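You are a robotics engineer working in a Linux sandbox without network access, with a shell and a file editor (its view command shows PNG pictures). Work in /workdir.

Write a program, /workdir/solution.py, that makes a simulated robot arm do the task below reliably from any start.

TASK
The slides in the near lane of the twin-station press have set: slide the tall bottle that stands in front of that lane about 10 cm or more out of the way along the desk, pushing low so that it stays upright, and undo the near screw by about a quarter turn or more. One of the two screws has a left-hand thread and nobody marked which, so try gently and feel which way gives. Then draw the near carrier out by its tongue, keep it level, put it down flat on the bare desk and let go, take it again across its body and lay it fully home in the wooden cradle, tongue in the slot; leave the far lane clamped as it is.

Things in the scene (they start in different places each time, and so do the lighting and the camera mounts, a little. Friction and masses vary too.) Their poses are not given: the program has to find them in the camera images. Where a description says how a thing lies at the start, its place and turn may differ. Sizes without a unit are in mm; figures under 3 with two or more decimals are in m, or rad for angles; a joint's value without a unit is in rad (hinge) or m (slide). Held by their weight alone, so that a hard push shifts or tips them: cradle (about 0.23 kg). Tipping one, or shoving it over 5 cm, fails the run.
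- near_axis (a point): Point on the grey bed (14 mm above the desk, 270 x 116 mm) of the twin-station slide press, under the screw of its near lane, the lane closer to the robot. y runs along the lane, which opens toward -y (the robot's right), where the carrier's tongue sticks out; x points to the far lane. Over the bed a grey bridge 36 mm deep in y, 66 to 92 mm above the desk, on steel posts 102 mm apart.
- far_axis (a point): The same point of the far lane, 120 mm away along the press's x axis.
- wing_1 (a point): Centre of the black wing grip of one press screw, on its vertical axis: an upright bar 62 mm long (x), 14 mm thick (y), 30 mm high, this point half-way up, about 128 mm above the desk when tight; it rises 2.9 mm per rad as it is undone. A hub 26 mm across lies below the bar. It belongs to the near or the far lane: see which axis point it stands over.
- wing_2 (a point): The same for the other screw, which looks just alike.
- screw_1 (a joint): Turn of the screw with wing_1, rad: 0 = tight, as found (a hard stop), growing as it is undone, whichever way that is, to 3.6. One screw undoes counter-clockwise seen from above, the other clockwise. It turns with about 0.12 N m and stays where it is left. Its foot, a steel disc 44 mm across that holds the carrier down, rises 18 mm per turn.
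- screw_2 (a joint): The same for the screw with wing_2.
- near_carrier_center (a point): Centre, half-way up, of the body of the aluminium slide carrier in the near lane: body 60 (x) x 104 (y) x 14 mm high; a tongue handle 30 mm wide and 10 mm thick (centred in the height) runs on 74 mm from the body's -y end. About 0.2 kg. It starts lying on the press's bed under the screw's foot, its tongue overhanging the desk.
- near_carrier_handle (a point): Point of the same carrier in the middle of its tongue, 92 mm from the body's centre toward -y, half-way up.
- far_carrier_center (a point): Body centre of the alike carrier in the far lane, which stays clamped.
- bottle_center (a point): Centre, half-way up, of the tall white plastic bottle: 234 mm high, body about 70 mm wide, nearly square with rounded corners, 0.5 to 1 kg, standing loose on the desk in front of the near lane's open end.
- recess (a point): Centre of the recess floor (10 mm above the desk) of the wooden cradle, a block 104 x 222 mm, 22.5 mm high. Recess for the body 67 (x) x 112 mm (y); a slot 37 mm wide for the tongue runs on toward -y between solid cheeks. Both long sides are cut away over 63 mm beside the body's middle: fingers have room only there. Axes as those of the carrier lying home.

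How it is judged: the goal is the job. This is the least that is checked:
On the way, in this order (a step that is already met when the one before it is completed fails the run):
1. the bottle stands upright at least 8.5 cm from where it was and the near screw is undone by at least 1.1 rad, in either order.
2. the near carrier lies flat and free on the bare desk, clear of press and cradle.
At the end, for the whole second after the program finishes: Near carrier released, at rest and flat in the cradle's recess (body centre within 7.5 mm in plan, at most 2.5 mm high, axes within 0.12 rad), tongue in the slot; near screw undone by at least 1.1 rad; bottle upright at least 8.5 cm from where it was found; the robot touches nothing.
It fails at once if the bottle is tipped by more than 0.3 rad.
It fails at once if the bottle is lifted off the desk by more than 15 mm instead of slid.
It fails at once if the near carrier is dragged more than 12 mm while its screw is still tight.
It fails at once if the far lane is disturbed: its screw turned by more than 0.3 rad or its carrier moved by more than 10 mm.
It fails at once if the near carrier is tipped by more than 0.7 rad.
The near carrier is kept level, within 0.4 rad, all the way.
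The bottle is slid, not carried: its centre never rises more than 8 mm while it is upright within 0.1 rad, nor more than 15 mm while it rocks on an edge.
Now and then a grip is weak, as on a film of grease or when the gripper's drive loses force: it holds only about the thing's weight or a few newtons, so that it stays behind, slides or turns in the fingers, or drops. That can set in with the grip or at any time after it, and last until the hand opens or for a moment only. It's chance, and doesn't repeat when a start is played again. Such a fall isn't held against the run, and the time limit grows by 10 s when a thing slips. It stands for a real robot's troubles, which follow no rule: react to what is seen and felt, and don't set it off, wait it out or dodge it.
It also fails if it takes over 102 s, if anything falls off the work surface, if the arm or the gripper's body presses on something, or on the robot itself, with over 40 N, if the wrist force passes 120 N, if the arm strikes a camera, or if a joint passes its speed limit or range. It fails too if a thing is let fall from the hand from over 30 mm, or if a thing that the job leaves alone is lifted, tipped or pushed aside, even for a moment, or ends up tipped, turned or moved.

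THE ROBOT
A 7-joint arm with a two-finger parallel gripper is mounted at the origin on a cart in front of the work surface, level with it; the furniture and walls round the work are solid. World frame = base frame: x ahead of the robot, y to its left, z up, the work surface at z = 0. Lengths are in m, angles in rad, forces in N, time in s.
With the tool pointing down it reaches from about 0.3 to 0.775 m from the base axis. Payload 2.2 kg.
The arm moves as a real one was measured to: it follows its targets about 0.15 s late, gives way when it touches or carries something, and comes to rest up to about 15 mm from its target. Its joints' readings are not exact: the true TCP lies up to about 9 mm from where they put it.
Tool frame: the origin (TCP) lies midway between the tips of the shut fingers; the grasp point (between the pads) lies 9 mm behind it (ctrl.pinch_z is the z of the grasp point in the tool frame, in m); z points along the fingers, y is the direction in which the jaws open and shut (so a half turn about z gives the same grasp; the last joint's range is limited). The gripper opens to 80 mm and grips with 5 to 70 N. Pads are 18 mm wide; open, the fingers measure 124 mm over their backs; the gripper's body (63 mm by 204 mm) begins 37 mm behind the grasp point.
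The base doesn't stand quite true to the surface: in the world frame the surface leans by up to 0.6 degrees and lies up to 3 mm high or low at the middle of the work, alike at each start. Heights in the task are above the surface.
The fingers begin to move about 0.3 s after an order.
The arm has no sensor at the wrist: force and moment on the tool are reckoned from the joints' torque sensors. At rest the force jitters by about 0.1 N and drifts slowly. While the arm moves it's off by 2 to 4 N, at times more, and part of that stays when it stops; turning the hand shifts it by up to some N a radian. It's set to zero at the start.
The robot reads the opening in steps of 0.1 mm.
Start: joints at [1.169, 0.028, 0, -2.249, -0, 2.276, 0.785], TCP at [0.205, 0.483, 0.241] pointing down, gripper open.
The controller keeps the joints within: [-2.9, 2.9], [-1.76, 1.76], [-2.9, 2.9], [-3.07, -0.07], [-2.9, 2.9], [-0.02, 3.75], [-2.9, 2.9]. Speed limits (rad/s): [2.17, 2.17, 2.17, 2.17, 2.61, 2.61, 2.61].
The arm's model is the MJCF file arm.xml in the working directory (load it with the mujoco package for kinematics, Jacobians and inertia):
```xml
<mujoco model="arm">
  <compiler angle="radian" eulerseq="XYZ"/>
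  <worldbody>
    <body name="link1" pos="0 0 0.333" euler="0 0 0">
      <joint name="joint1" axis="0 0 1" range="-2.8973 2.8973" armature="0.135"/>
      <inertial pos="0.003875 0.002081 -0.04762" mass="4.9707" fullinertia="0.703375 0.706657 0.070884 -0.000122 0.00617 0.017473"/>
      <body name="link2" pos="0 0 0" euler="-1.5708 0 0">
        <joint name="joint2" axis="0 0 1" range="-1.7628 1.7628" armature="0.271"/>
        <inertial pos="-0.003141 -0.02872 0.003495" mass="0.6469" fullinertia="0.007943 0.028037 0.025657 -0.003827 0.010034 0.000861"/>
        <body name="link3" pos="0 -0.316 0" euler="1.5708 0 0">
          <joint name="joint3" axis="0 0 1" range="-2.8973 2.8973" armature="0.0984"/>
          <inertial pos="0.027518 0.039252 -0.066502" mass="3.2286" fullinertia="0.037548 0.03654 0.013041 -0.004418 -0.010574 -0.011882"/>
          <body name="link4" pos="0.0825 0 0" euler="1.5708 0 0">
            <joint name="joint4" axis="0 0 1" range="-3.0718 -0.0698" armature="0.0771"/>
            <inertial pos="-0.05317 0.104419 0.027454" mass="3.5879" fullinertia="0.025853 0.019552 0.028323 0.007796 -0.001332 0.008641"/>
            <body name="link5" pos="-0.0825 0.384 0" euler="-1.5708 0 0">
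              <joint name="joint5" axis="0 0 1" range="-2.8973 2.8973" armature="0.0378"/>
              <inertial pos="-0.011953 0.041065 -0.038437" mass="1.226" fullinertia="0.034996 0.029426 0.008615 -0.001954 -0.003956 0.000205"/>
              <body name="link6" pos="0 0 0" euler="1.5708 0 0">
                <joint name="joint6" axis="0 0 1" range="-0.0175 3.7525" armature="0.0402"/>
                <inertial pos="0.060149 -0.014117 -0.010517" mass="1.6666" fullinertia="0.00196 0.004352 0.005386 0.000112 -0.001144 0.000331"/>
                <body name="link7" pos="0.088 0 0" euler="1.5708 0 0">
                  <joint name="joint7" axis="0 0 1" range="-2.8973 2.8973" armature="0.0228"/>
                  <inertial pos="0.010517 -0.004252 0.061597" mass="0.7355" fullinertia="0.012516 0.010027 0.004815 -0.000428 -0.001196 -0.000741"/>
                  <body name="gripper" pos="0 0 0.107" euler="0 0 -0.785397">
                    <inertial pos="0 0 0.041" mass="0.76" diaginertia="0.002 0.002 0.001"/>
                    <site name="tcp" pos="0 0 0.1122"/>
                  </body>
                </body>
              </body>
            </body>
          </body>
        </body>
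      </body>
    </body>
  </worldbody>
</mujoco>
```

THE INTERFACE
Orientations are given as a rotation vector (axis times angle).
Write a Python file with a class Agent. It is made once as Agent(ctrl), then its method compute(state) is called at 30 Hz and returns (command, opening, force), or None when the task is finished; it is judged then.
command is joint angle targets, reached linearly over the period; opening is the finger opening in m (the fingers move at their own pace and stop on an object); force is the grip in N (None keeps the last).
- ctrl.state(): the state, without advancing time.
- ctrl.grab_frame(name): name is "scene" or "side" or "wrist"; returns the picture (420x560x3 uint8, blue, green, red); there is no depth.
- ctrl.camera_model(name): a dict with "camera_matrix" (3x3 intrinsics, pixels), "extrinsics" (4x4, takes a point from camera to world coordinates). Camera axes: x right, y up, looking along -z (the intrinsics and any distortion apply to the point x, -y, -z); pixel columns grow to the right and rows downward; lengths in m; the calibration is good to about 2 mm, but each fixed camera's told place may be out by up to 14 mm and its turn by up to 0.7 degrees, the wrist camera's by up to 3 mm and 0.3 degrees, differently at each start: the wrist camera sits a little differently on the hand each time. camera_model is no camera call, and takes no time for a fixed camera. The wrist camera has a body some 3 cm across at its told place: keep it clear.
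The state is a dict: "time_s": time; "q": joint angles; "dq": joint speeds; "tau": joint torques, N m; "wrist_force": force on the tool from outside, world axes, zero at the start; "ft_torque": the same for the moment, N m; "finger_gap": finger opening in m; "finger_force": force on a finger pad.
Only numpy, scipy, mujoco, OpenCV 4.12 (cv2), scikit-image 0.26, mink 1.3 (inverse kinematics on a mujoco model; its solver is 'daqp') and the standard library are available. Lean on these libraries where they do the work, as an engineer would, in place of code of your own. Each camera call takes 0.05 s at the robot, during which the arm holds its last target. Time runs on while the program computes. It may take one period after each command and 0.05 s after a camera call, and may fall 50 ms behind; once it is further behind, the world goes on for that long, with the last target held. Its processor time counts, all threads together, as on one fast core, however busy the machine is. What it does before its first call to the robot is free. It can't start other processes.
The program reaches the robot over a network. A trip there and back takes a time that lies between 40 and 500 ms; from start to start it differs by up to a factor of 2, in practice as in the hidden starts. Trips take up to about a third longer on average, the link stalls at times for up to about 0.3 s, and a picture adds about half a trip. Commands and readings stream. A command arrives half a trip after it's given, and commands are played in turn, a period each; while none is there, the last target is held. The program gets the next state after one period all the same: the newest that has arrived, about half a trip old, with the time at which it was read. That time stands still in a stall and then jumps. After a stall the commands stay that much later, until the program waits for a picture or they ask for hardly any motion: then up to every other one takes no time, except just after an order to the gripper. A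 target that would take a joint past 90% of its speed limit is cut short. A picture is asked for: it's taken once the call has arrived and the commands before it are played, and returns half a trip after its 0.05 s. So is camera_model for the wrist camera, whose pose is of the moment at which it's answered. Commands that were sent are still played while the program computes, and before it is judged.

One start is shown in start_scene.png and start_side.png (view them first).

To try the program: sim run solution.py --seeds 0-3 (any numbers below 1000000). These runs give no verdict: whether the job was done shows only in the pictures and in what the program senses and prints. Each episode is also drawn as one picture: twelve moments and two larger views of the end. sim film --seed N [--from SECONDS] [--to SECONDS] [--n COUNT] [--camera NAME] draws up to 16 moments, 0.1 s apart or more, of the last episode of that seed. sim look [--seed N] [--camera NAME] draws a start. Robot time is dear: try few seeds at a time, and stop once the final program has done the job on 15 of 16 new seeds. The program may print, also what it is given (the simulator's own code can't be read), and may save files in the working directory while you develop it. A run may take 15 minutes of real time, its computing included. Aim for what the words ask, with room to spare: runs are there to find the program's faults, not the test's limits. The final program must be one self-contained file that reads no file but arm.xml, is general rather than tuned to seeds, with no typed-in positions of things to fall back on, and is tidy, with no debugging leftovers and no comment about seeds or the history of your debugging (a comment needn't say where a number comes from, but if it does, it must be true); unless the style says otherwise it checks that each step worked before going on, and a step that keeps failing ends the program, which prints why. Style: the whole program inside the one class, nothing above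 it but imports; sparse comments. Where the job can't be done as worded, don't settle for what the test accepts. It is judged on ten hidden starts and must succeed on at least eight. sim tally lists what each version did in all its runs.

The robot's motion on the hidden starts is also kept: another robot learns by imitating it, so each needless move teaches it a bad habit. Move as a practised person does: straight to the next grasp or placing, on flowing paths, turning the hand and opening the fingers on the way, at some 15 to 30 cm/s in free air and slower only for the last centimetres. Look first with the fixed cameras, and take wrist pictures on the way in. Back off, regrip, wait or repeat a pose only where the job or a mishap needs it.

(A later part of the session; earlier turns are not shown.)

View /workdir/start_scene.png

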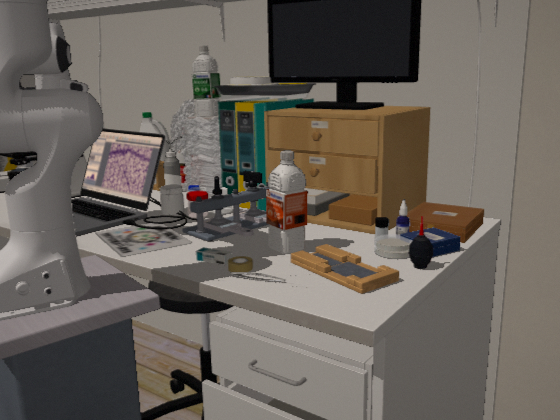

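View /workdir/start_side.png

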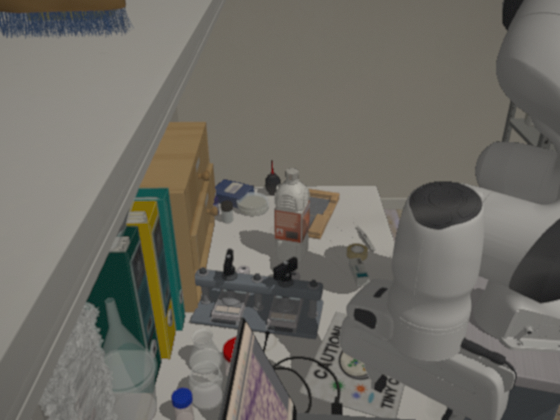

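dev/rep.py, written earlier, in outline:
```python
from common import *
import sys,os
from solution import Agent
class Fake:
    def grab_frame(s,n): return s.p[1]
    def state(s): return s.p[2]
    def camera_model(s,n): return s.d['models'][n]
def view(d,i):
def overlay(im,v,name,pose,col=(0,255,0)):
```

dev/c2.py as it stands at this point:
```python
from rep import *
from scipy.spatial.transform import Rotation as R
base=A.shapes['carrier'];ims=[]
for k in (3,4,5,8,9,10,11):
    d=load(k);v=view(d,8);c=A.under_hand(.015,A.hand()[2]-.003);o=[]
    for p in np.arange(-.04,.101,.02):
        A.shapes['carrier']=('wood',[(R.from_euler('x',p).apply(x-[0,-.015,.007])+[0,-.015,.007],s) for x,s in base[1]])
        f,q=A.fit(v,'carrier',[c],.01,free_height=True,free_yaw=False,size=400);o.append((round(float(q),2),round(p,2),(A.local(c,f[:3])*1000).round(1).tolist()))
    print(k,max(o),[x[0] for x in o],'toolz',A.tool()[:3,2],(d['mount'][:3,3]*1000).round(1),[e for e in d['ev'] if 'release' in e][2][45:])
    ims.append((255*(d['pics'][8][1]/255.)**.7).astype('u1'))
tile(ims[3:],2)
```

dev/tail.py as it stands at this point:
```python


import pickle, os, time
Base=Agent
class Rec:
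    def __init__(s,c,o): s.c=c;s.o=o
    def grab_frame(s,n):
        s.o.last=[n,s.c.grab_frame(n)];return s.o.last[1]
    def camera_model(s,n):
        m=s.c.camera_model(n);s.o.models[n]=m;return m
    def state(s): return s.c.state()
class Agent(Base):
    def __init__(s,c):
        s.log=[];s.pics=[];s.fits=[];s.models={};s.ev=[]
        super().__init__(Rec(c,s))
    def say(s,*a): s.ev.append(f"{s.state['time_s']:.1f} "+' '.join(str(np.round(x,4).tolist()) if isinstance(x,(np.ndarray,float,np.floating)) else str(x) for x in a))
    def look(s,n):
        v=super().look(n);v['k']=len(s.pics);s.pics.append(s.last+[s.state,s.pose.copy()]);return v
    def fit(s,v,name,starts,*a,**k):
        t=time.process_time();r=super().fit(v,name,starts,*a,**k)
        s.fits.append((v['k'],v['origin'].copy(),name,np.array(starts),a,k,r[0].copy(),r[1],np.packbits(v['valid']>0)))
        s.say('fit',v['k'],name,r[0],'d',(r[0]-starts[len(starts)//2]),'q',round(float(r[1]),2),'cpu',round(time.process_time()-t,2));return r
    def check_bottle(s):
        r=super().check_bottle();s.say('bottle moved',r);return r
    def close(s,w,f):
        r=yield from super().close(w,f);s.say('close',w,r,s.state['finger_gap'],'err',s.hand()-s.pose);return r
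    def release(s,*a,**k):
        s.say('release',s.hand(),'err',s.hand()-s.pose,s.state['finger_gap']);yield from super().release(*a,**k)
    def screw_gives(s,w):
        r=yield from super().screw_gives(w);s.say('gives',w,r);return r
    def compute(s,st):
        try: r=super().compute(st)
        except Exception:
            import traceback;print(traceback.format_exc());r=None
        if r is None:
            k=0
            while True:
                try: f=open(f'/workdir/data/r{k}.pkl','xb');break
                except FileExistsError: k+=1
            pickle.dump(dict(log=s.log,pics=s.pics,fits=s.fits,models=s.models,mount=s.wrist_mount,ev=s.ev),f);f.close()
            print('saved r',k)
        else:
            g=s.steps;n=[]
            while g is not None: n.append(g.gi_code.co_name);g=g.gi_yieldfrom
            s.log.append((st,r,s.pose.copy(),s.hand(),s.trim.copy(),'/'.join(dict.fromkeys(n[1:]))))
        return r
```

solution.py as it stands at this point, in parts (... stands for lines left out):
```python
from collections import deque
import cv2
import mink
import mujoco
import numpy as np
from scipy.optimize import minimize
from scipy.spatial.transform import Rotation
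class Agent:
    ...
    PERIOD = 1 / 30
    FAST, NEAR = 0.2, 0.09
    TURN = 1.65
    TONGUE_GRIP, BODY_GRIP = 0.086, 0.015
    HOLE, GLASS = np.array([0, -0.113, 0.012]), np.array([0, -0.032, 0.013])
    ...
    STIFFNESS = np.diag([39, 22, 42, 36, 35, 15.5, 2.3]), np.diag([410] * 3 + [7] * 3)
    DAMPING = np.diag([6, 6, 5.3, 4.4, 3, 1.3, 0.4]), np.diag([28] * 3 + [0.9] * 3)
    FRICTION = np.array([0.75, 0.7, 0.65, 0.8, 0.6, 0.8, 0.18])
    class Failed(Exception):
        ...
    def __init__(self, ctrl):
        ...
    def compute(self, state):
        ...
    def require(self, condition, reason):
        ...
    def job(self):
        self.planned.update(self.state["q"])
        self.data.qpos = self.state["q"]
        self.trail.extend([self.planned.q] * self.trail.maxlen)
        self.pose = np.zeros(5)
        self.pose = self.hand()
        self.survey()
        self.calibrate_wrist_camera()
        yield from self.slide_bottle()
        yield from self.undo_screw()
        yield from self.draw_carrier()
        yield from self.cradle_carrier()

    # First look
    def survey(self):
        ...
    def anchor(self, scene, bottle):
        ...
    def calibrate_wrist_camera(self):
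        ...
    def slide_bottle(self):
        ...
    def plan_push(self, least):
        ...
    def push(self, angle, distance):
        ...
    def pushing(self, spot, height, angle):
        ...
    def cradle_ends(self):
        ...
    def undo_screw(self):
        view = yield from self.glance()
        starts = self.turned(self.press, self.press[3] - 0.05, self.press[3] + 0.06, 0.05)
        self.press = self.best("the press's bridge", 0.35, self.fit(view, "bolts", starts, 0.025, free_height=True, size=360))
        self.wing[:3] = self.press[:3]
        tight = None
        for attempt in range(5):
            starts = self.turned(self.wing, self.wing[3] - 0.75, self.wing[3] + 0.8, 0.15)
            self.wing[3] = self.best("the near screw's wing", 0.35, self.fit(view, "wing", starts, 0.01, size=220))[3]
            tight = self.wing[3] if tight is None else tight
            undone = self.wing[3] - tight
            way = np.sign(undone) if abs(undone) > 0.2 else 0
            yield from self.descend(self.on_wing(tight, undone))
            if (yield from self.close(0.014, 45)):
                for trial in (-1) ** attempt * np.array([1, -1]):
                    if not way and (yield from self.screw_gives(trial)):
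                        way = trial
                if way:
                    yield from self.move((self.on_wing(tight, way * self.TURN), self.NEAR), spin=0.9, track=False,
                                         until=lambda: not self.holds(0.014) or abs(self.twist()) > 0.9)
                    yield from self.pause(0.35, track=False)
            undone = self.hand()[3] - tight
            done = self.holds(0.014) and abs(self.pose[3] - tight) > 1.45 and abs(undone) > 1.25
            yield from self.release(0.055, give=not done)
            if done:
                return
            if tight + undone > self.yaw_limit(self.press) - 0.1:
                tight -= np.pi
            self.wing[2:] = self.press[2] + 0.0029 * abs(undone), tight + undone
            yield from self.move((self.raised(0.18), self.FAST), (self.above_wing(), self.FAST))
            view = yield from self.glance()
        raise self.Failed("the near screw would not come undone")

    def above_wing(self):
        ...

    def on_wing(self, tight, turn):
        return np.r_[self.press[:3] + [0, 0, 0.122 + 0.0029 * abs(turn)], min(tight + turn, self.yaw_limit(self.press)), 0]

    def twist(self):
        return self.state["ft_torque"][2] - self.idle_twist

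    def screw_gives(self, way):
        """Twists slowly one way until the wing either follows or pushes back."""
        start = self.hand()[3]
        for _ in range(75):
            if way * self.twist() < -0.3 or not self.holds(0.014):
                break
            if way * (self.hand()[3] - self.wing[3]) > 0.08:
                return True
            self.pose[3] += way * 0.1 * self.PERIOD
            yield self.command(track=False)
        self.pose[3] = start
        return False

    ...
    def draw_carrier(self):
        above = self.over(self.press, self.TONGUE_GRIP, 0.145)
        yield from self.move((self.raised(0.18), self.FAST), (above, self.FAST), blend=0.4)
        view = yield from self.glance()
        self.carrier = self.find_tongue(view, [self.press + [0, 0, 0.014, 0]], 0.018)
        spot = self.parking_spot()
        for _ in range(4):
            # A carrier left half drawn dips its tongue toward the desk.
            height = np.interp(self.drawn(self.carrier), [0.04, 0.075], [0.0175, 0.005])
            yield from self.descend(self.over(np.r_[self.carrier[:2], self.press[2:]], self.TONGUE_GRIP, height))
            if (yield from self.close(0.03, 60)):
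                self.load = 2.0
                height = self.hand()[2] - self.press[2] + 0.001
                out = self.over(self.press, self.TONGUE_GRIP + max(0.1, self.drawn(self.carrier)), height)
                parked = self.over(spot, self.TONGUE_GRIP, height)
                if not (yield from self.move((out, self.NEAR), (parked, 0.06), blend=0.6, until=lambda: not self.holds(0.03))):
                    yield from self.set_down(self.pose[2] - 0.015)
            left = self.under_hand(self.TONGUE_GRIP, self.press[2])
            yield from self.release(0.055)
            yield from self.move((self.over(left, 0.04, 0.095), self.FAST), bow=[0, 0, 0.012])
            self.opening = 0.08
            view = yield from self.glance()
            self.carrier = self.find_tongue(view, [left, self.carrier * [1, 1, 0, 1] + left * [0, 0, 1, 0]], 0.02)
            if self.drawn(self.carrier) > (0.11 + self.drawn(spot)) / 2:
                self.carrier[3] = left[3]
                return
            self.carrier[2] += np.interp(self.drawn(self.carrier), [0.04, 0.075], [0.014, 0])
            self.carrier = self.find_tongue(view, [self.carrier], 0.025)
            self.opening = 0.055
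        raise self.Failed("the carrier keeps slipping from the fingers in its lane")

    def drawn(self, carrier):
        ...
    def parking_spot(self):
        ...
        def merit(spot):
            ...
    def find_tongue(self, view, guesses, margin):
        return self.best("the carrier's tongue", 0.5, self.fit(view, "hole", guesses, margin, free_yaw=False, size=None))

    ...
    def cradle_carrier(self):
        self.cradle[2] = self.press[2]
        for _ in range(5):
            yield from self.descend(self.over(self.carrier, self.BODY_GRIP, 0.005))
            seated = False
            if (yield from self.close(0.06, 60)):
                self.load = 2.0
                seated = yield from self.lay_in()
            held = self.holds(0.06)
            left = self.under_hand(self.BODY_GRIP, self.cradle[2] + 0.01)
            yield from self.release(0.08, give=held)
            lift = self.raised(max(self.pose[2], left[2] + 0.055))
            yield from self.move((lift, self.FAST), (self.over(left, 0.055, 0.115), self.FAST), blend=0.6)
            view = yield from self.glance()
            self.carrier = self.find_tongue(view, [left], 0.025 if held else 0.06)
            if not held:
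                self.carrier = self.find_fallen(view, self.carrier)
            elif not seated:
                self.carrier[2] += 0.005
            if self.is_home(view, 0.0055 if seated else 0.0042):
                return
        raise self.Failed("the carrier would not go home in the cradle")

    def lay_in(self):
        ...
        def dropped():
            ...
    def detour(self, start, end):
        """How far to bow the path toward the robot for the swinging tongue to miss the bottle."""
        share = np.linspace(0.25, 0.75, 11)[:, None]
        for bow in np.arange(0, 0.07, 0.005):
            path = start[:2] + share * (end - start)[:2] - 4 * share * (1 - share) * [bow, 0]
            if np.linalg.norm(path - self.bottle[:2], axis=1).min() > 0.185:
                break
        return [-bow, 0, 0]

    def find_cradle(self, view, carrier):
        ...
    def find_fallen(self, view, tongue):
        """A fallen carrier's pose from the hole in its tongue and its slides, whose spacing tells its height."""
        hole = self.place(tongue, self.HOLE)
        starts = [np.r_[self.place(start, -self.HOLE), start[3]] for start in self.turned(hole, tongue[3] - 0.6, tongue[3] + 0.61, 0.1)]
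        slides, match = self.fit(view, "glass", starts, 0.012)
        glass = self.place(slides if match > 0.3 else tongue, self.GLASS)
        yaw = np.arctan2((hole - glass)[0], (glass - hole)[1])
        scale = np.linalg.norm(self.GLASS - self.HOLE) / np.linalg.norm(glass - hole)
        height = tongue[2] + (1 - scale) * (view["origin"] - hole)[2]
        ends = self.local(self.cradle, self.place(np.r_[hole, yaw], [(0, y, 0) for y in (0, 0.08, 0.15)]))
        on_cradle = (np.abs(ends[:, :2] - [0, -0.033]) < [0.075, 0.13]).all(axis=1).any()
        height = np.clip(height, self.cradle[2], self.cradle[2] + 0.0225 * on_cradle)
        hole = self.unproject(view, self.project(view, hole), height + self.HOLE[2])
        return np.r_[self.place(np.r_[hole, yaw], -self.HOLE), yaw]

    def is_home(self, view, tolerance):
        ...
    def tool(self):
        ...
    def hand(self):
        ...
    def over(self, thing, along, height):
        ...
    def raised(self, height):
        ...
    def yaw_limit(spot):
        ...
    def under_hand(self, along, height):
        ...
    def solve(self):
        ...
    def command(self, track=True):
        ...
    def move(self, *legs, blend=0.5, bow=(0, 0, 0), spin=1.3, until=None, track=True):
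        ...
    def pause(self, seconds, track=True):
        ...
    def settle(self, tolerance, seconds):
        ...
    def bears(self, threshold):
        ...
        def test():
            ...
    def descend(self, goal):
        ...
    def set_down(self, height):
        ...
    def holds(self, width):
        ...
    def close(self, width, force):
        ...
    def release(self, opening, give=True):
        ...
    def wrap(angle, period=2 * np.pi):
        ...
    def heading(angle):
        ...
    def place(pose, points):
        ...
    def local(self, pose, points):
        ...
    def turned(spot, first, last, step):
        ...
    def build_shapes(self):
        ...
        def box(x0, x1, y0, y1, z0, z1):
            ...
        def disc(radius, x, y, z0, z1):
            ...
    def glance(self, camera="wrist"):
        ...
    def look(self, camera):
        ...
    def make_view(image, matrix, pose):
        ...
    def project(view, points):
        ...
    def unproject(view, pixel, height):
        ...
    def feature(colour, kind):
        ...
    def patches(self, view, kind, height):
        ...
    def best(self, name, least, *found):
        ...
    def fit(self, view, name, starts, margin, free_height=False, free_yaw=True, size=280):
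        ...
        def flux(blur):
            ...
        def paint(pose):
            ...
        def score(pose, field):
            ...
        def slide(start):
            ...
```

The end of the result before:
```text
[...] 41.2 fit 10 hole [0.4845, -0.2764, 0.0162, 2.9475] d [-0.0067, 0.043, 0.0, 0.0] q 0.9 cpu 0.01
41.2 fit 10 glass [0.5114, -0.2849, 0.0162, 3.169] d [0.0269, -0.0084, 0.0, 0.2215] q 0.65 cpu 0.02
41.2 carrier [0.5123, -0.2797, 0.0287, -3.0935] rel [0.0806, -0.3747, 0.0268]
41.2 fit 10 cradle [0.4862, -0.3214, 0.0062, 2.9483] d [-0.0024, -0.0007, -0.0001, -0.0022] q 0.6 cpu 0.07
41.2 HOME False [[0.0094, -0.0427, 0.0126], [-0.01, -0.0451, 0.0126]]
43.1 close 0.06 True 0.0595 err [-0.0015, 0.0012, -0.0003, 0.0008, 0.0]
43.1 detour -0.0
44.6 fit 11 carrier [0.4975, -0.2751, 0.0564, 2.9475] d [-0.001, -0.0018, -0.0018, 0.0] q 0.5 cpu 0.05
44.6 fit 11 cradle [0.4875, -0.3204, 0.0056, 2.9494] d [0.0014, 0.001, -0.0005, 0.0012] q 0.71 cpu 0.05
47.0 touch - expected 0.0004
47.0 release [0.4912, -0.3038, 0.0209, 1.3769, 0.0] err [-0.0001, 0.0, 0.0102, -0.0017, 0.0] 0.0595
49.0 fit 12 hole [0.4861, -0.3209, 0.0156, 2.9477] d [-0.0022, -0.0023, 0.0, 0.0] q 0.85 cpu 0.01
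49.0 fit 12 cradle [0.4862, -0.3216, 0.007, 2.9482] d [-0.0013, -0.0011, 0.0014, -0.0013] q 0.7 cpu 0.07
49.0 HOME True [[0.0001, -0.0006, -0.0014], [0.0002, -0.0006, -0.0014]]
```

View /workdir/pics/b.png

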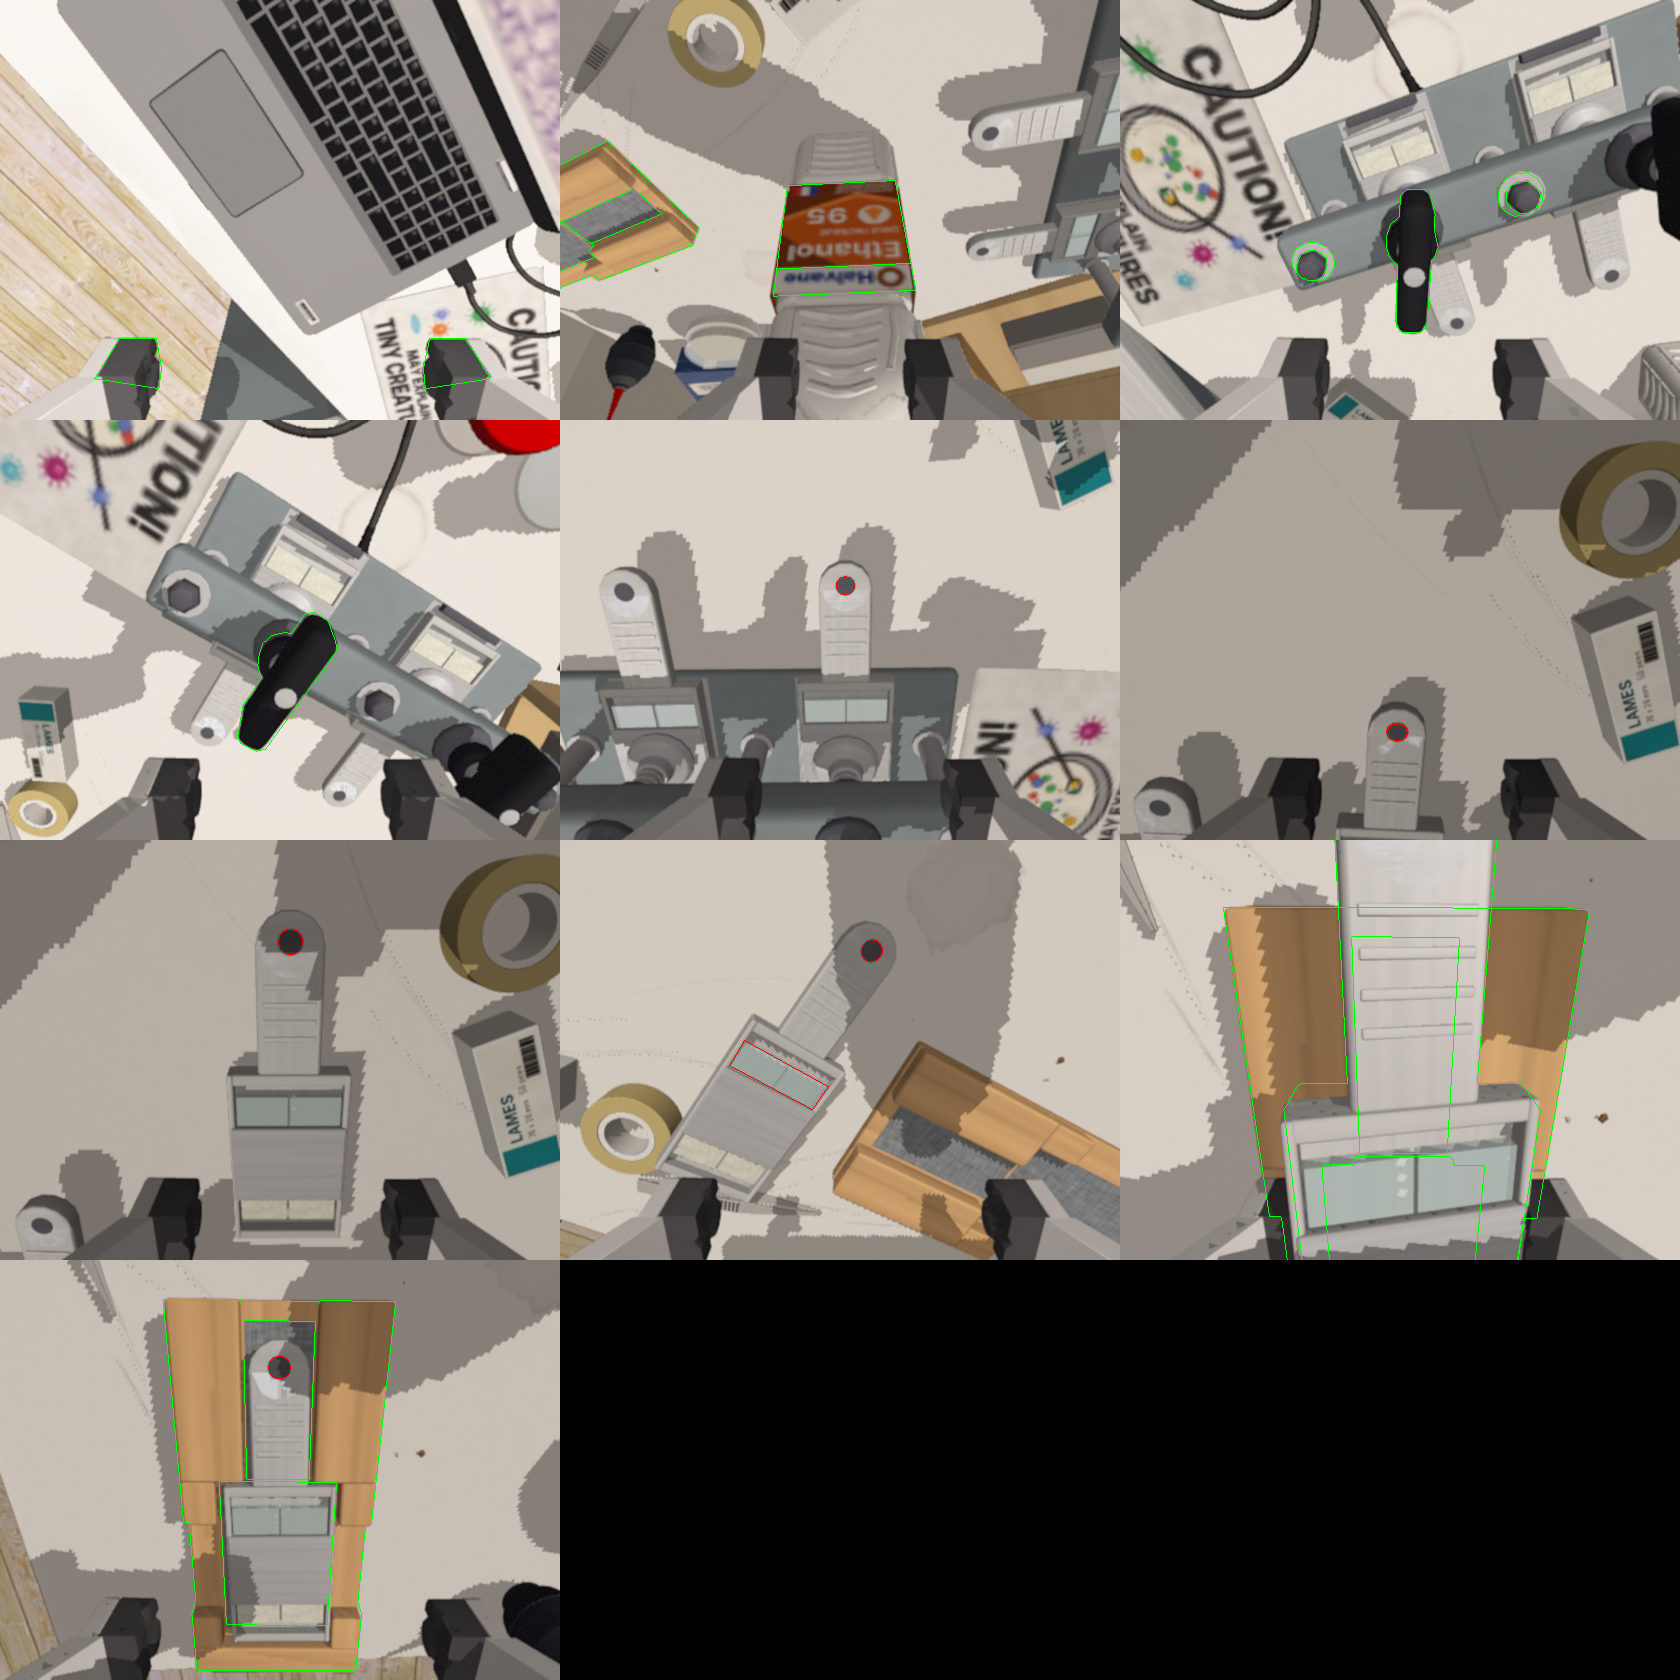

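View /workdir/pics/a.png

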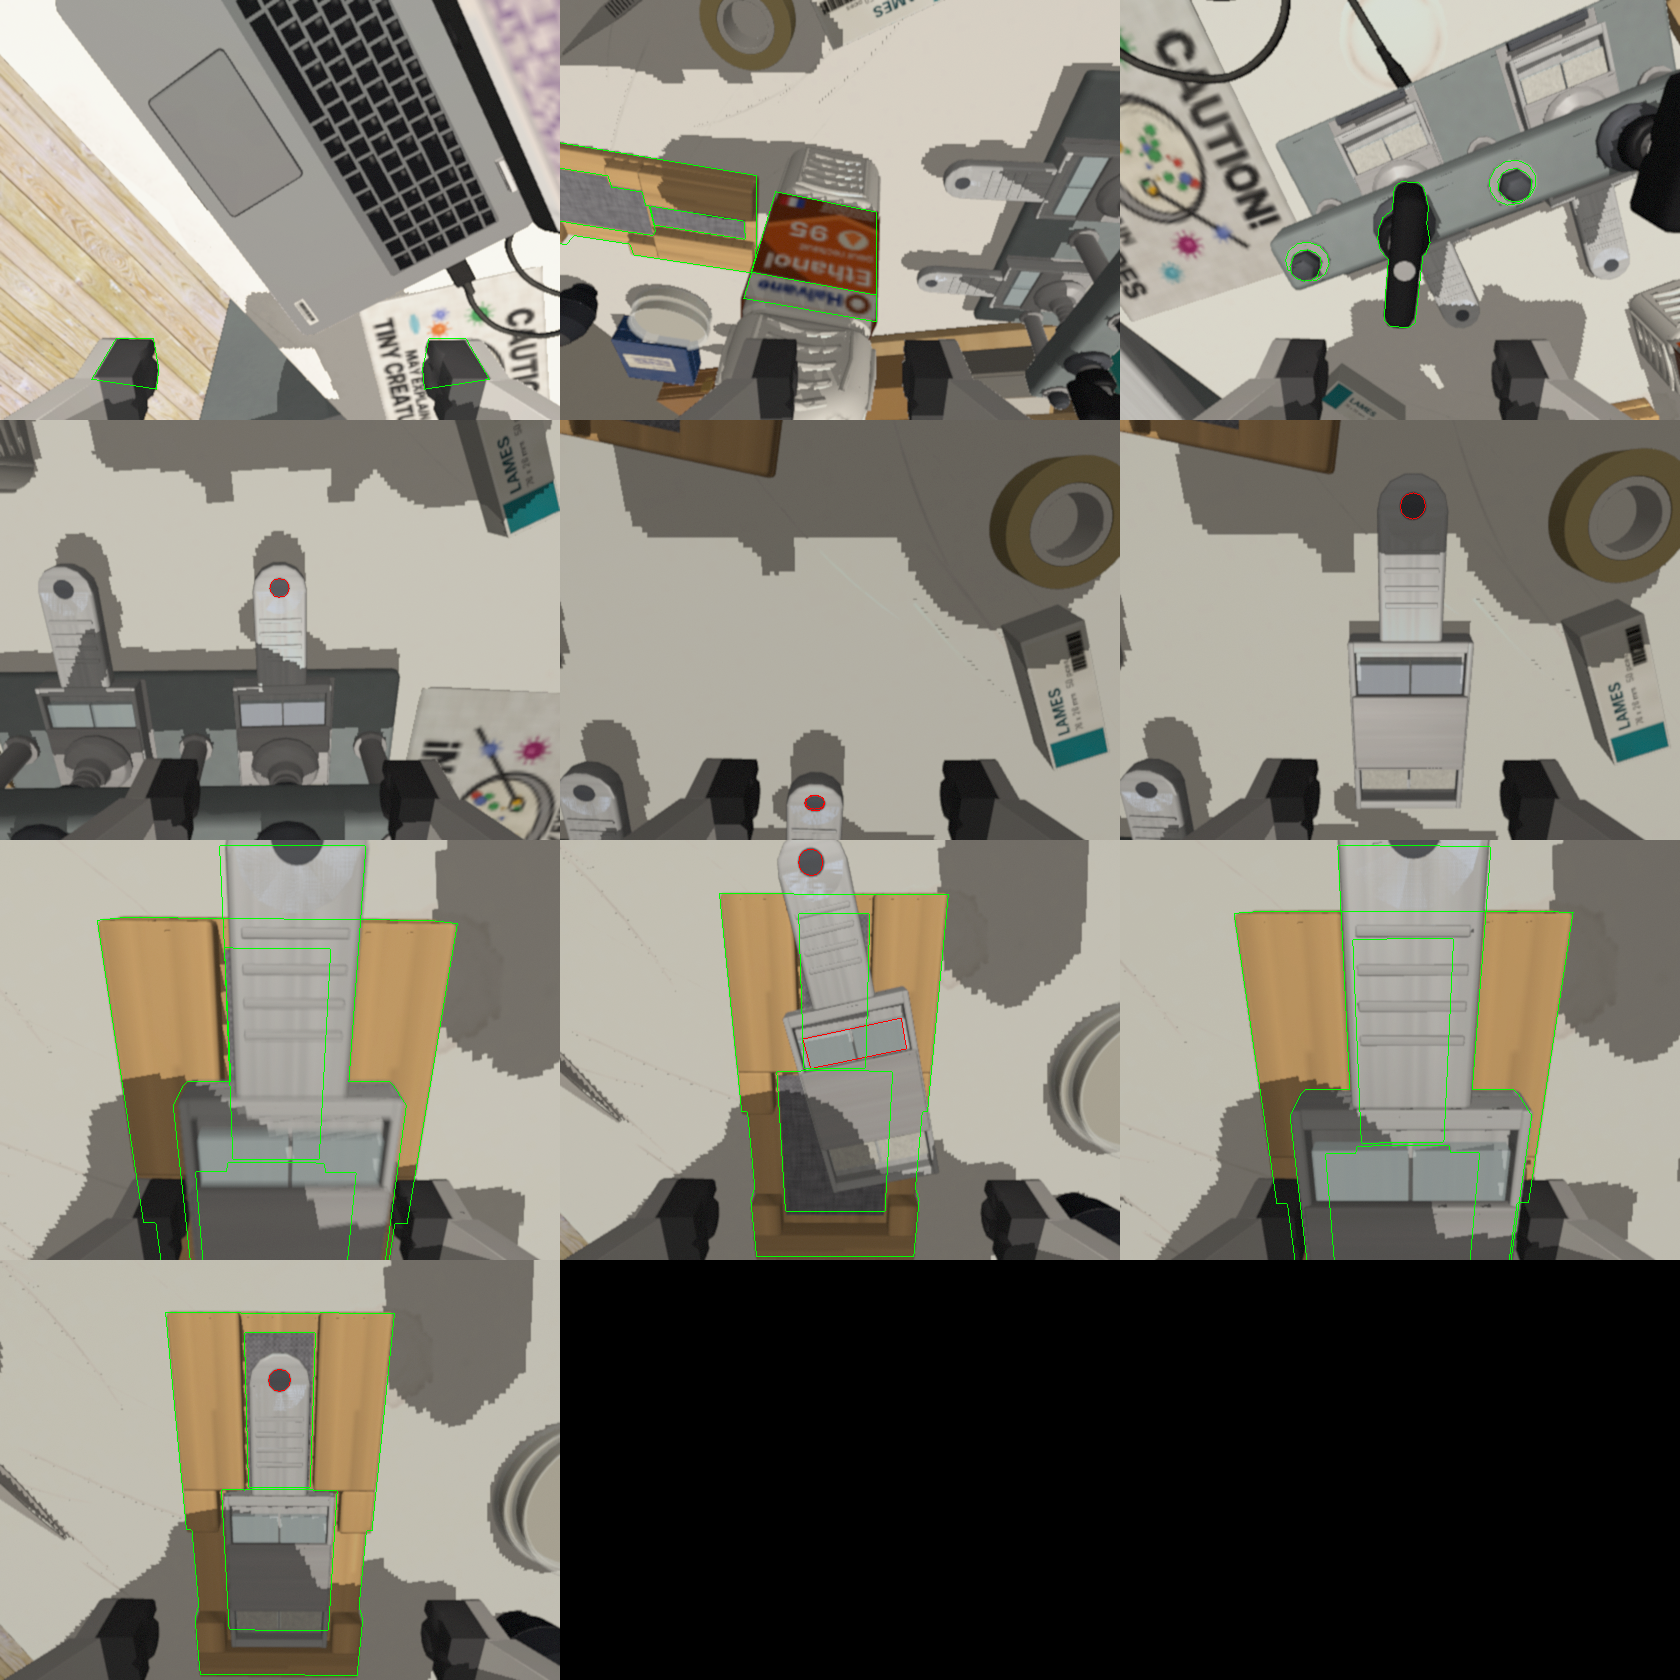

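```bash
cd /workdir; python - <<'E'
s=open('solution.py').read()
def rep(a,b):
    global s
    assert s.count(a)==1,a
    s=s.replace(a,b)
def span(a,b,new):
    global s
    i=s.index(a);j=s.index(b,i);s=s[:i]+new+s[j:]
rep('''                for trial in (-1) ** attempt * np.array([1, -1]):
                    if not way and (yield from self.screw_gives(trial)):''','''                for trial, limit in ((1, 0.33), (-1, 0.48), (1, 0.6)):
                    if not way and (yield from self.screw_gives(trial, limit)):''')
rep("for attempt in range(5)","for _ in range(5)")
rep("def screw_gives(self, way):","def screw_gives(self, way, limit):")
rep("< -0.3 or","< -limit or")
rep('''        start = self.hand()[3]
        for _ in range(75):
            if way''','''        start = self.pose[3]
        for _ in range(75):
            if way''')
rep("self.find_tongue(view, [self.press + [0, 0, 0.014, 0]], 0.018)","self.find_tongue(view, [self.press + [0, 0, 0.014, 0]], 0.018)")
rep('''tongue", 0.5, self''','''tongue", 0.35, self''')
span("            lift = self.raised(max(self.pose[2], left","            if self.is_home",'''            lift = self.raised(max(self.pose[2], left[2] + 0.055))
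            away = self.over(left, 0.055, 0.115 if held else 0.18)
            yield from self.move((lift, self.FAST), (away, self.FAST), blend=0.6)
            view = yield from self.glance()
            self.carrier = self.find_tongue(view, [left], 0.025 if held else 0.07)
            if not held:
                self.carrier = self.find_fallen(view, self.carrier)
            elif not seated:
                self.carrier[2] += 0.005
''')
rep("away = self.over(left, 0.055, 0.115 if held else 0.18)","away = self.over(left, 0.055, 0.115) if held else self.over(left, 0.075, 0.18)")
rep("tongue[3] - 0.6, tongue[3] + 0.61, 0.1)","tongue[3] - 1, tongue[3] + 1, 0.1)")
rep(".min() > 0.185",".min() > 0.18")
rep('''        yield from self.cradle_carrier()
''','''        yield from self.cradle_carrier()
        print("Done: the bottle is aside, the near screw undone and its carrier home.")
''')
open('solution.py','w').write(s)
s=open('dev/tail.py').read().replace("def screw_gives(s,w):","def screw_gives(s,w,l):").replace("screw_gives(w)","screw_gives(w,l)")
open('dev/tail.py','w').write(s)
E
cat > dev/c2.py <<'E'
from rep import *
for k,i,left,cr in ((12,10,[.4139,-.2558,.0115,2.2565],[.47,-.40,.0015,3.33]),(13,10,[.4912,-.3194,.0162,2.9475],[.4885,-.3207,.0062,2.95]),(11,9,[.502,-.293,.015,3.38],[.5025,-.2918,.005,3.384]),(9,9,[.495,-.365,.0156,3.1],[.4945,-.3648,.0056,3.1]),(8,9,[.467,-.35,.015,3.07],[.4665,-.349,.005,3.068]),(4,9,[.508,-.313,.015,3.36],[.5085,-.311,.005,3.36])):
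    v=view(load(k),i);A.cradle=np.array(cr);A.carrier=A.find_fallen(v,A.find_tongue(v,[np.array(left)],.07));print(k,A.carrier,A.is_home(v,.0042))
E
python dev/c2.py; python dev/dry.py | cut -c1-90; sim film --seed 2 --from 5 --to 9.5 --n 12 --camera scene; sed -n 1,400p solution.py
```

```text
12 [ 0.4006 -0.2011  0.0015  1.6351] False
13 [ 0.5113 -0.2798  0.0287 -3.1047] False
11 [ 0.5018 -0.2929  0.0165 -2.9071] True
9 [ 0.493  -0.3671  0.0166  3.0931] True
8 [ 0.4647 -0.3503  0.0167  3.0411] True
4 [ 0.5085 -0.3159  0.0159 -2.9297] False
Done: the bottle is aside, the near screw undone and its carrier home.
0 34.0 cross [1.  1.6 2.9] q6max 3.651 [0.8 1.  0.1 0.5 0.1 1.  2. ] [[0, -1, 1, 5], [-1, 
Done: the bottle is aside, the near screw undone and its carrier home.
1 33.9 cross [0.8 2.2 3.5] q6max 3.652 [0.7 0.9 0.1 0.6 0.1 1.  2. ] [[0, 0, 0, 7], [-2, 0
Done: the bottle is aside, the near screw undone and its carrier home.
2 35.8 cross [1.9 4.1 6.6] q6max 3.639 [0.8 1.  0.1 0.6 0.1 1.  2. ] [[1, 1, -1, -1], [-2,
Done: the bottle is aside, the near screw undone and its carrier home.
3 34.5 cross [1.2 2.8 7.3] q6max 3.642 [0.8 0.9 0.2 0.5 0.1 0.9 2. ] [[1, 0, 0, 6], [-1, 0
Done: the bottle is aside, the near screw undone and its carrier home.
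4 35.6 cross [1.2 2.6 4. ] q6max 3.660 [0.8 1.  0.1 0.6 0.1 1.  2. ] [[0, -1, 1, 5], [0, 0
Done: the bottle is aside, the near screw undone and its carrier home.
5 34.5 cross [1.2 2.2 5. ] q6max 3.652 [0.8 1.  0.1 0.6 0.1 0.9 2. ] [[0, -1, 0, 3], [-1, 
picture: /workdir/pics/part_0_2.png
from collections import deque

import cv2
import mink
import mujoco
import numpy as np
from scipy.optimize import minimize
from scipy.spatial.transform import Rotation


class Agent:
    """Clears the near lane of the slide press and lays its carrier in the cradle.

    A thing's pose is (x, y, z of what it stands on, yaw). The hand's pose is (x, y, z, yaw, lean):
    yaw is the side the wrist camera is on, lean tips the fingers away from the robot's base.
    """

    PERIOD = 1 / 30
    FAST, NEAR = 0.2, 0.09
    TURN = 1.65
    TONGUE_GRIP, BODY_GRIP = 0.086, 0.015
    HOLE, GLASS = np.array([0, -0.113, 0.012]), np.array([0, -0.032, 0.013])

    # Approximate servo model, per joint and then at the tool.
    STIFFNESS = np.diag([39, 22, 42, 36, 35, 15.5, 2.3]), np.diag([410] * 3 + [7] * 3)
    DAMPING = np.diag([6, 6, 5.3, 4.4, 3, 1.3, 0.4]), np.diag([28] * 3 + [0.9] * 3)
    FRICTION = np.array([0.75, 0.7, 0.65, 0.8, 0.6, 0.8, 0.18])

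    class Failed(Exception):
        pass

    def __init__(self, ctrl):
        cv2.setNumThreads(1)
        self.ctrl = ctrl
        self.model = mujoco.MjModel.from_xml_path("arm.xml")
        self.data = mujoco.MjData(self.model)
        self.planned, self.measured = mink.Configuration(self.model), mink.Configuration(self.model)
        self.reach = mink.FrameTask("tcp", "site", position_cost=1.0, orientation_cost=0.3)
        self.elbow = mink.PostureTask(self.model, cost=[0, 0, 1, 0, 1, 0, 0])
        self.elbow.set_target(np.zeros(7))
        self.limits = [mink.ConfigurationLimit(self.model, min_distance_from_limits=0.05)]
        self.ranges = self.model.jnt_range.T + [[0.03], [-0.03]]
        self.trail = deque(maxlen=16)
        self.trim, self.sliding = np.zeros(7), np.zeros(7)
        self.force = np.zeros(3)
        self.load = self.borne = self.read_at = 0.0
        self.opening, self.grip = 0.08, 40.0
        self.build_shapes()
        self.steps = self.job()

    def compute(self, state):
        self.state = state
        self.force = (self.force + state["wrist_force"]) / 2
        try:
            return next(self.steps, None)
        except self.Failed as reason:
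            print(f"Stopped: {reason}")
            return None

    def require(self, condition, reason):
        if not condition:
            raise self.Failed(reason)

    def job(self):
        self.planned.update(self.state["q"])
        self.data.qpos = self.state["q"]
        self.trail.extend([self.planned.q] * self.trail.maxlen)
        self.pose = np.zeros(5)
        self.pose = self.hand()
        self.survey()
        self.calibrate_wrist_camera()
        yield from self.slide_bottle()
        yield from self.undo_screw()
        yield from self.draw_carrier()
        yield from self.cradle_carrier()
        print("Done: the bottle is aside, the near screw undone and its carrier home.")

    # First look

    def survey(self):
        side, scene = self.look("side"), self.look("scene")
        found = [self.fit(side, "label", self.turned(spot, -0.6, 0.7, 0.3), 0.06, size=160)
                 for spot in self.patches(side, "label", 0.105)]
        self.bottle = self.best("the bottle", 0.3, *found)
        behind = self.turned(self.bottle + [0, 0.22, 0, 0], -0.4, 0.41, 0.08)
        self.press = self.best("the press", 0.25, self.fit(side, "press", behind, 0.1))
        wing, _ = self.fit(side, "wing", self.turned(self.press, 0, np.pi, 0.2), 0.012, size=100)
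        self.wing = np.r_[self.press[:3], wing[3] % np.pi]

        self.bottle_in_scene = self.best("the bottle", 0.3, self.fit(scene, "label", [self.bottle], 0.1, size=200))
        self.anchor(scene, self.bottle)
        found = [self.fit(scene, "cradle", self.turned(spot, 0, 2 * np.pi, 0.15), 0.02)
                 for spot in self.patches(scene, "wood", 0.015)]
        self.cradle = self.best("the cradle", 0.45, *found)

    def anchor(self, scene, bottle):
        """Shifts the scene camera so that it sees the bottle's starting place where another camera did."""
        ray = self.bottle_in_scene[:3] + [0, 0, 0.105] - scene["origin"]
        shift = (bottle - self.bottle_in_scene)[:3]
        scene["origin"] += shift - ray * (ray @ shift) / (ray @ ray)

    def calibrate_wrist_camera(self):
        """Shifts the camera's told mount until the finger pads are seen where they are."""
        model = self.ctrl.camera_model("wrist")
        self.wrist_matrix = model["camera_matrix"]
        self.wrist_mount = np.linalg.inv(self.tool()) @ model["extrinsics"]
        view = self.make_view(self.ctrl.grab_frame("wrist"), self.wrist_matrix, self.wrist_mount)
        pads, match = self.fit(view, "pads", [np.zeros(4)], 0.008, free_height=True, free_yaw=False, size=450)
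        if match > 0.4 and np.linalg.norm(pads) < 0.008:
            self.wrist_mount[:3, 3] -= pads[:3]

    # Bottle

    def slide_bottle(self):
        start = None
        for _ in range(3):
            angle, _ = self.plan_push(0.12)
            self.opening = 0.032
            above = self.pushing(self.bottle[:2] - 0.1 * self.heading(angle), 0.2, angle)
            yield from self.move((above, self.FAST), bow=[0.02, 0, 0.03])
            view = yield from self.glance()
            seen = self.best("the bottle", 0.25, self.fit(view, "label", self.turned(self.bottle, -0.75, 0.8, 0.1), 0.05))
            least = 0.12 if start is None else 0.03
            if start is None:
                start = seen
                for thing in (self.press, self.wing, self.cradle):
                    thing[:2] += (seen - self.bottle)[:2]
                cradle, match = self.fit(view, "cradle", [self.cradle], 0.04)
                if match > 0.5:
                    self.cradle = cradle
            self.bottle = seen
            angle, distance = self.plan_push(least)
            yield from self.push(angle, distance)

            back = self.pose + np.r_[0.09 * self.heading(self.pose[3]), 0.175, 0, -0.2]
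            self.opening = 0.05
            yield from self.move((back, self.FAST), (self.above_wing(), self.FAST))
            view = yield from self.glance("scene")
            self.anchor(view, start)
            midway = seen + np.r_[0.6 * distance * self.heading(angle), 0, 0]
            found = self.fit(view, "label", self.turned(midway, -0.6, 0.7, 0.3), 0.1, size=220)
            self.bottle = self.best("the bottle upright after the push", 0.3, found)
            if np.linalg.norm((self.bottle - start)[:2]) > 0.1:
                return
        raise self.Failed("the bottle would not slide out of the way")

    def plan_push(self, least):
        """Direction and length of a push that frees the lane, veering from the press as far as the cradle allows."""
        across = self.press[0] + 0.162 - self.bottle[0]
        for angle in np.arange(-0.26, 0.31, 0.04):
            distance = np.clip(across / np.cos(angle), least, 0.165)
            path = self.bottle[:2] + np.linspace(0.3, 1, 8)[:, None] * distance * self.heading(angle)
            if np.linalg.norm(path[:, None] - self.cradle_ends()[:, :2], axis=2).min() > 0.06 - 0.12 * min(angle, 0):
                break
        return angle, distance

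    def push(self, angle, distance):
        ahead = self.heading(angle)
        skew = self.wrap(self.bottle[3] - angle, np.pi / 2)
        face = self.bottle[:2] - 0.043 * ahead - 0.012 * np.sin(2 * skew) * self.heading(angle + np.pi / 2)
        start, end = (self.pushing(face + travel * ahead, 0.035, angle) for travel in (-0.03, distance))
        free = self.force
        if (yield from self.move((start, 0.15), (end, 0.065), blend=0.25, until=lambda: np.linalg.norm(self.force - free) > 18)):
            self.pose = self.hand()
        yield from self.pause(0.1)

    def pushing(self, spot, height, angle):
        """Camera trailing and fingertips leading the gripper's body, as far as the last two joints allow."""
        return np.r_[spot, height, min(np.pi + angle, self.yaw_limit(spot)), min(1.2 * np.hypot(*spot) - 0.08, 0.58)]

    def cradle_ends(self):
        return self.place(self.cradle, [(x, y, 0) for x in np.linspace(-0.052, 0.052, 7) for y in (-0.144, 0.078)])

    # Screw

    def undo_screw(self):
        view = yield from self.glance()
        starts = self.turned(self.press, self.press[3] - 0.05, self.press[3] + 0.06, 0.05)
        self.press = self.best("the press's bridge", 0.35, self.fit(view, "bolts", starts, 0.025, free_height=True, size=360))
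        self.wing[:3] = self.press[:3]
        tight = None
        for _ in range(5):
            starts = self.turned(self.wing, self.wing[3] - 0.75, self.wing[3] + 0.8, 0.15)
            self.wing[3] = self.best("the near screw's wing", 0.35, self.fit(view, "wing", starts, 0.01, size=220))[3]
            tight = self.wing[3] if tight is None else tight
            undone = self.wing[3] - tight
            way = np.sign(undone) if abs(undone) > 0.2 else 0
            yield from self.descend(self.on_wing(tight, undone))
            if (yield from self.close(0.014, 45)):
                for trial, limit in ((1, 0.33), (-1, 0.48), (1, 0.6)):
                    if not way and (yield from self.screw_gives(trial, limit)):
                        way = trial
                if way:
                    yield from self.move((self.on_wing(tight, way * self.TURN), self.NEAR), spin=0.9, track=False,
                                         until=lambda: not self.holds(0.014) or abs(self.twist()) > 0.9)
                    yield from self.pause(0.35, track=False)
            undone = self.hand()[3] - tight
            done = self.holds(0.014) and abs(self.pose[3] - tight) > 1.45 and abs(undone) > 1.25
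            yield from self.release(0.055, give=not done)
            if done:
                return
            if tight + undone > self.yaw_limit(self.press) - 0.1:
                tight -= np.pi
            self.wing[2:] = self.press[2] + 0.0029 * abs(undone), tight + undone
            yield from self.move((self.raised(0.18), self.FAST), (self.above_wing(), self.FAST))
            view = yield from self.glance()
        raise self.Failed("the near screw would not come undone")

    def above_wing(self):
        return np.r_[self.wing[:2], 0.195, self.wing[3], 0]

    def on_wing(self, tight, turn):
        return np.r_[self.press[:3] + [0, 0, 0.122 + 0.0029 * abs(turn)], min(tight + turn, self.yaw_limit(self.press)), 0]

    def twist(self):
        return self.state["ft_torque"][2] - self.idle_twist

    def screw_gives(self, way, limit):
        """Twists slowly one way until the wing either follows or pushes back."""
        start = self.pose[3]
        for _ in range(75):
            if way * self.twist() < -limit or not self.holds(0.014):
                break
            if way * (self.hand()[3] - self.wing[3]) > 0.08:
                return True
            self.pose[3] += way * 0.1 * self.PERIOD
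            yield self.command(track=False)
        self.pose[3] = start
        return False

    # Carrier, out of the press

    def draw_carrier(self):
        above = self.over(self.press, self.TONGUE_GRIP, 0.145)
        yield from self.move((self.raised(0.18), self.FAST), (above, self.FAST), blend=0.4)
        view = yield from self.glance()
        self.carrier = self.find_tongue(view, [self.press + [0, 0, 0.014, 0]], 0.018)
        spot = self.parking_spot()
        for _ in range(4):
            # A carrier left half drawn dips its tongue toward the desk.
            height = np.interp(self.drawn(self.carrier), [0.04, 0.075], [0.0175, 0.005])
            yield from self.descend(self.over(np.r_[self.carrier[:2], self.press[2:]], self.TONGUE_GRIP, height))
            if (yield from self.close(0.03, 60)):
                self.load = 2.0
                height = self.hand()[2] - self.press[2] + 0.001
                out = self.over(self.press, self.TONGUE_GRIP + max(0.1, self.drawn(self.carrier)), height)
                parked = self.over(spot, self.TONGUE_GRIP, height)
                if not (yield from self.move((out, self.NEAR), (parked, 0.06), blend=0.6, until=lambda: not self.holds(0.03))):
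                    yield from self.set_down(self.pose[2] - 0.015)
            left = self.under_hand(self.TONGUE_GRIP, self.press[2])
            yield from self.release(0.055)
            yield from self.move((self.over(left, 0.04, 0.095), self.FAST), bow=[0, 0, 0.012])
            self.opening = 0.08
            view = yield from self.glance()
            self.carrier = self.find_tongue(view, [left, self.carrier * [1, 1, 0, 1] + left * [0, 0, 1, 0]], 0.02)
            if self.drawn(self.carrier) > (0.11 + self.drawn(spot)) / 2:
                self.carrier[3] = left[3]
                return
            self.carrier[2] += np.interp(self.drawn(self.carrier), [0.04, 0.075], [0.014, 0])
            self.carrier = self.find_tongue(view, [self.carrier], 0.025)
            self.opening = 0.055
        raise self.Failed("the carrier keeps slipping from the fingers in its lane")

    def drawn(self, carrier):
        return -self.local(self.press, carrier[:3])[1]

    def parking_spot(self):
        """Bare desk between the press and the cradle, with room for the gripper beside the bottle."""
        def merit(spot):
            from_bed = -self.local(self.press, self.place(spot, [(-0.03, 0.052, 0), (0.03, 0.052, 0)]))[:, 1].max() - 0.058
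            from_cradle = np.linalg.norm(self.cradle_ends() - self.place(spot, self.HOLE * [1, 1, 0]), axis=1).min() - 0.015
            return min(from_bed, 1.5 * from_cradle) + 0.3 * spot[0]

        aside = np.clip(self.bottle[0] - 0.168 - self.press[0], -0.022, 0)
        offsets = [(x, y, 0) for x in np.linspace(aside, -0.022, 4) for y in np.linspace(-0.12, -0.153, 12)]
        return max((np.r_[self.press[:3] + offset, 0] for offset in offsets), key=merit)

    def find_tongue(self, view, guesses, margin):
        return self.best("the carrier's tongue", 0.35, self.fit(view, "hole", guesses, margin, free_yaw=False, size=None))

    # Carrier, into the cradle

    def cradle_carrier(self):
        self.cradle[2] = self.press[2]
        for _ in range(5):
            yield from self.descend(self.over(self.carrier, self.BODY_GRIP, 0.005))
            seated = False
            if (yield from self.close(0.06, 60)):
                self.load = 2.0
                seated = yield from self.lay_in()
            held = self.holds(0.06)
            left = self.under_hand(self.BODY_GRIP, self.cradle[2] + 0.01)
            yield from self.release(0.08, give=held)
            lift = self.raised(max(self.pose[2], left[2] + 0.055))
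            away = self.over(left, 0.055, 0.115) if held else self.over(left, 0.075, 0.18)
            yield from self.move((lift, self.FAST), (away, self.FAST), blend=0.6)
            view = yield from self.glance()
            self.carrier = self.find_tongue(view, [left], 0.025 if held else 0.07)
            if not held:
                self.carrier = self.find_fallen(view, self.carrier)
            elif not seated:
                self.carrier[2] += 0.005
            if self.is_home(view, 0.0055 if seated else 0.0042):
                return
        raise self.Failed("the carrier would not go home in the cradle")

    def lay_in(self):
        """Carries the carrier to the recess and lowers it; True if it is felt to reach the floor."""
        def dropped():
            return not self.holds(0.06)

        lift = self.raised(max(self.cradle[2] + 0.05, self.pose[2] + 0.03))
        # Short of the recess, the camera sees the cradle's end past the carrier.
        short = self.over(self.cradle, self.BODY_GRIP + 0.05, lift[2] - self.cradle[2])
        if (yield from self.move((lift, self.NEAR), (short, self.FAST), blend=0.4, bow=self.detour(lift, short), until=dropped)):
            return False
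        view = yield from self.glance()
        if dropped():
            return False
        hand = self.hand()
        carrier = self.under_hand(self.BODY_GRIP, hand[2] - 0.003)
        seen, match = self.fit(view, "carrier", [carrier], 0.01, free_height=True, free_yaw=False, size=400)
        if match > 0.25:
            carrier = seen
        self.find_cradle(view, carrier)

        across, along, height = self.local(carrier, hand[:3])
        home = self.over(self.cradle, -along, 0.01 + max(height, 0.004))
        home[:2] += np.clip(across, -0.001, 0.001) * self.heading(self.cradle[3])
        if (yield from self.move((home + [0, 0, 0.021, 0, 0], self.NEAR), until=dropped)):
            return False
        yield from self.settle(0.002, 1.5)
        if dropped():
            return False
        yield from self.set_down(home[2])
        return not dropped() and self.hand()[2] < home[2] + 0.005

    def detour(self, start, end):
        """How far to bow the path toward the robot for the swinging tongue to miss the bottle."""
        share = np.linspace(0.25, 0.75, 11)[:, None]
        for bow in np.arange(0, 0.07, 0.005):
            path = start[:2] + share * (end - start)[:2] - 4 * share * (1 - share) * [bow, 0]
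            if np.linalg.norm(path - self.bottle[:2], axis=1).min() > 0.18:
                break
        return [-bow, 0, 0]

    def find_cradle(self, view, carrier):
        for part in self.carrier_outline:
            cv2.fillConvexPoly(view["valid"], cv2.convexHull(self.project(view, self.place(carrier, part)).astype(np.int32)), 0)
        cradle, match = self.fit(view, "cradle", [self.cradle], 0.03, free_height=True, size=400)
        if match > 0.4:
            self.cradle = cradle

    def find_fallen(self, view, tongue):
        """A fallen carrier's pose from the hole in its tongue and its slides, whose spacing tells its height."""
        hole = self.place(tongue, self.HOLE)
        starts = [np.r_[self.place(start, -self.HOLE), start[3]] for start in self.turned(hole, tongue[3] - 1, tongue[3] + 1, 0.1)]
        slides, match = self.fit(view, "glass", starts, 0.012)
        glass = self.place(slides if match > 0.3 else tongue, self.GLASS)
        yaw = np.arctan2((hole - glass)[0], (glass - hole)[1])
        scale = np.linalg.norm(self.GLASS - self.HOLE) / np.linalg.norm(glass - hole)
        height = tongue[2] + (1 - scale) * (view["origin"] - hole)[2]
        ends = self.local(self.cradle, self.place(np.r_[hole, yaw], [(0, y, 0) for y in (0, 0.08, 0.15)]))
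        on_cradle = (np.abs(ends[:, :2] - [0, -0.033]) < [0.075, 0.13]).all(axis=1).any()
        height = np.clip(height, self.cradle[2], self.cradle[2] + 0.0225 * on_cradle)
        hole = self.unproject(view, self.project(view, hole), height + self.HOLE[2])
        return np.r_[self.place(np.r_[hole, yaw], -self.HOLE), yaw]

    def is_home(self, view, tolerance):
        if np.linalg.norm((self.carrier - self.cradle)[:2]) < 0.1:
            self.find_cradle(view, self.carrier)
        marks = np.array([self.HOLE, self.GLASS])
        error = self.local(self.cradle, self.place(self.carrier, marks)) - marks - [0, 0, 0.01]
        return (np.abs(error) < [tolerance, tolerance, 0.008]).all()

    # Hand and arm

    def tool(self):
        self.measured.update(self.state["q"])
        return self.measured.get_transform_frame_to_world("tcp", "site").as_matrix()

    def hand(self):
        tool = self.tool()
        yaw = self.pose[3] + self.wrap(np.arctan2(tool[1, 0], tool[0, 0]) - self.pose[3])
        return np.r_[tool[:3, 3], yaw, self.pose[4]]

    def over(self, thing, along, height):
        """The hand across a thing's x axis, with the wrist camera on its -y side."""
        return np.r_[self.place(thing, [0, -along, height]), self.wrap(thing[3] - np.pi / 2), 0]

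    def raised(self, height):
        return np.r_[self.pose[:2], height, self.pose[3:]]

    @staticmethod
    def yaw_limit(spot):
        return np.arctan2(spot[1], spot[0]) + 3.58

    def under_hand(self, along, height):
        hand = self.hand()
        return np.r_[hand[:2] - along * self.heading(hand[3]), height, hand[3] + np.pi / 2]
```

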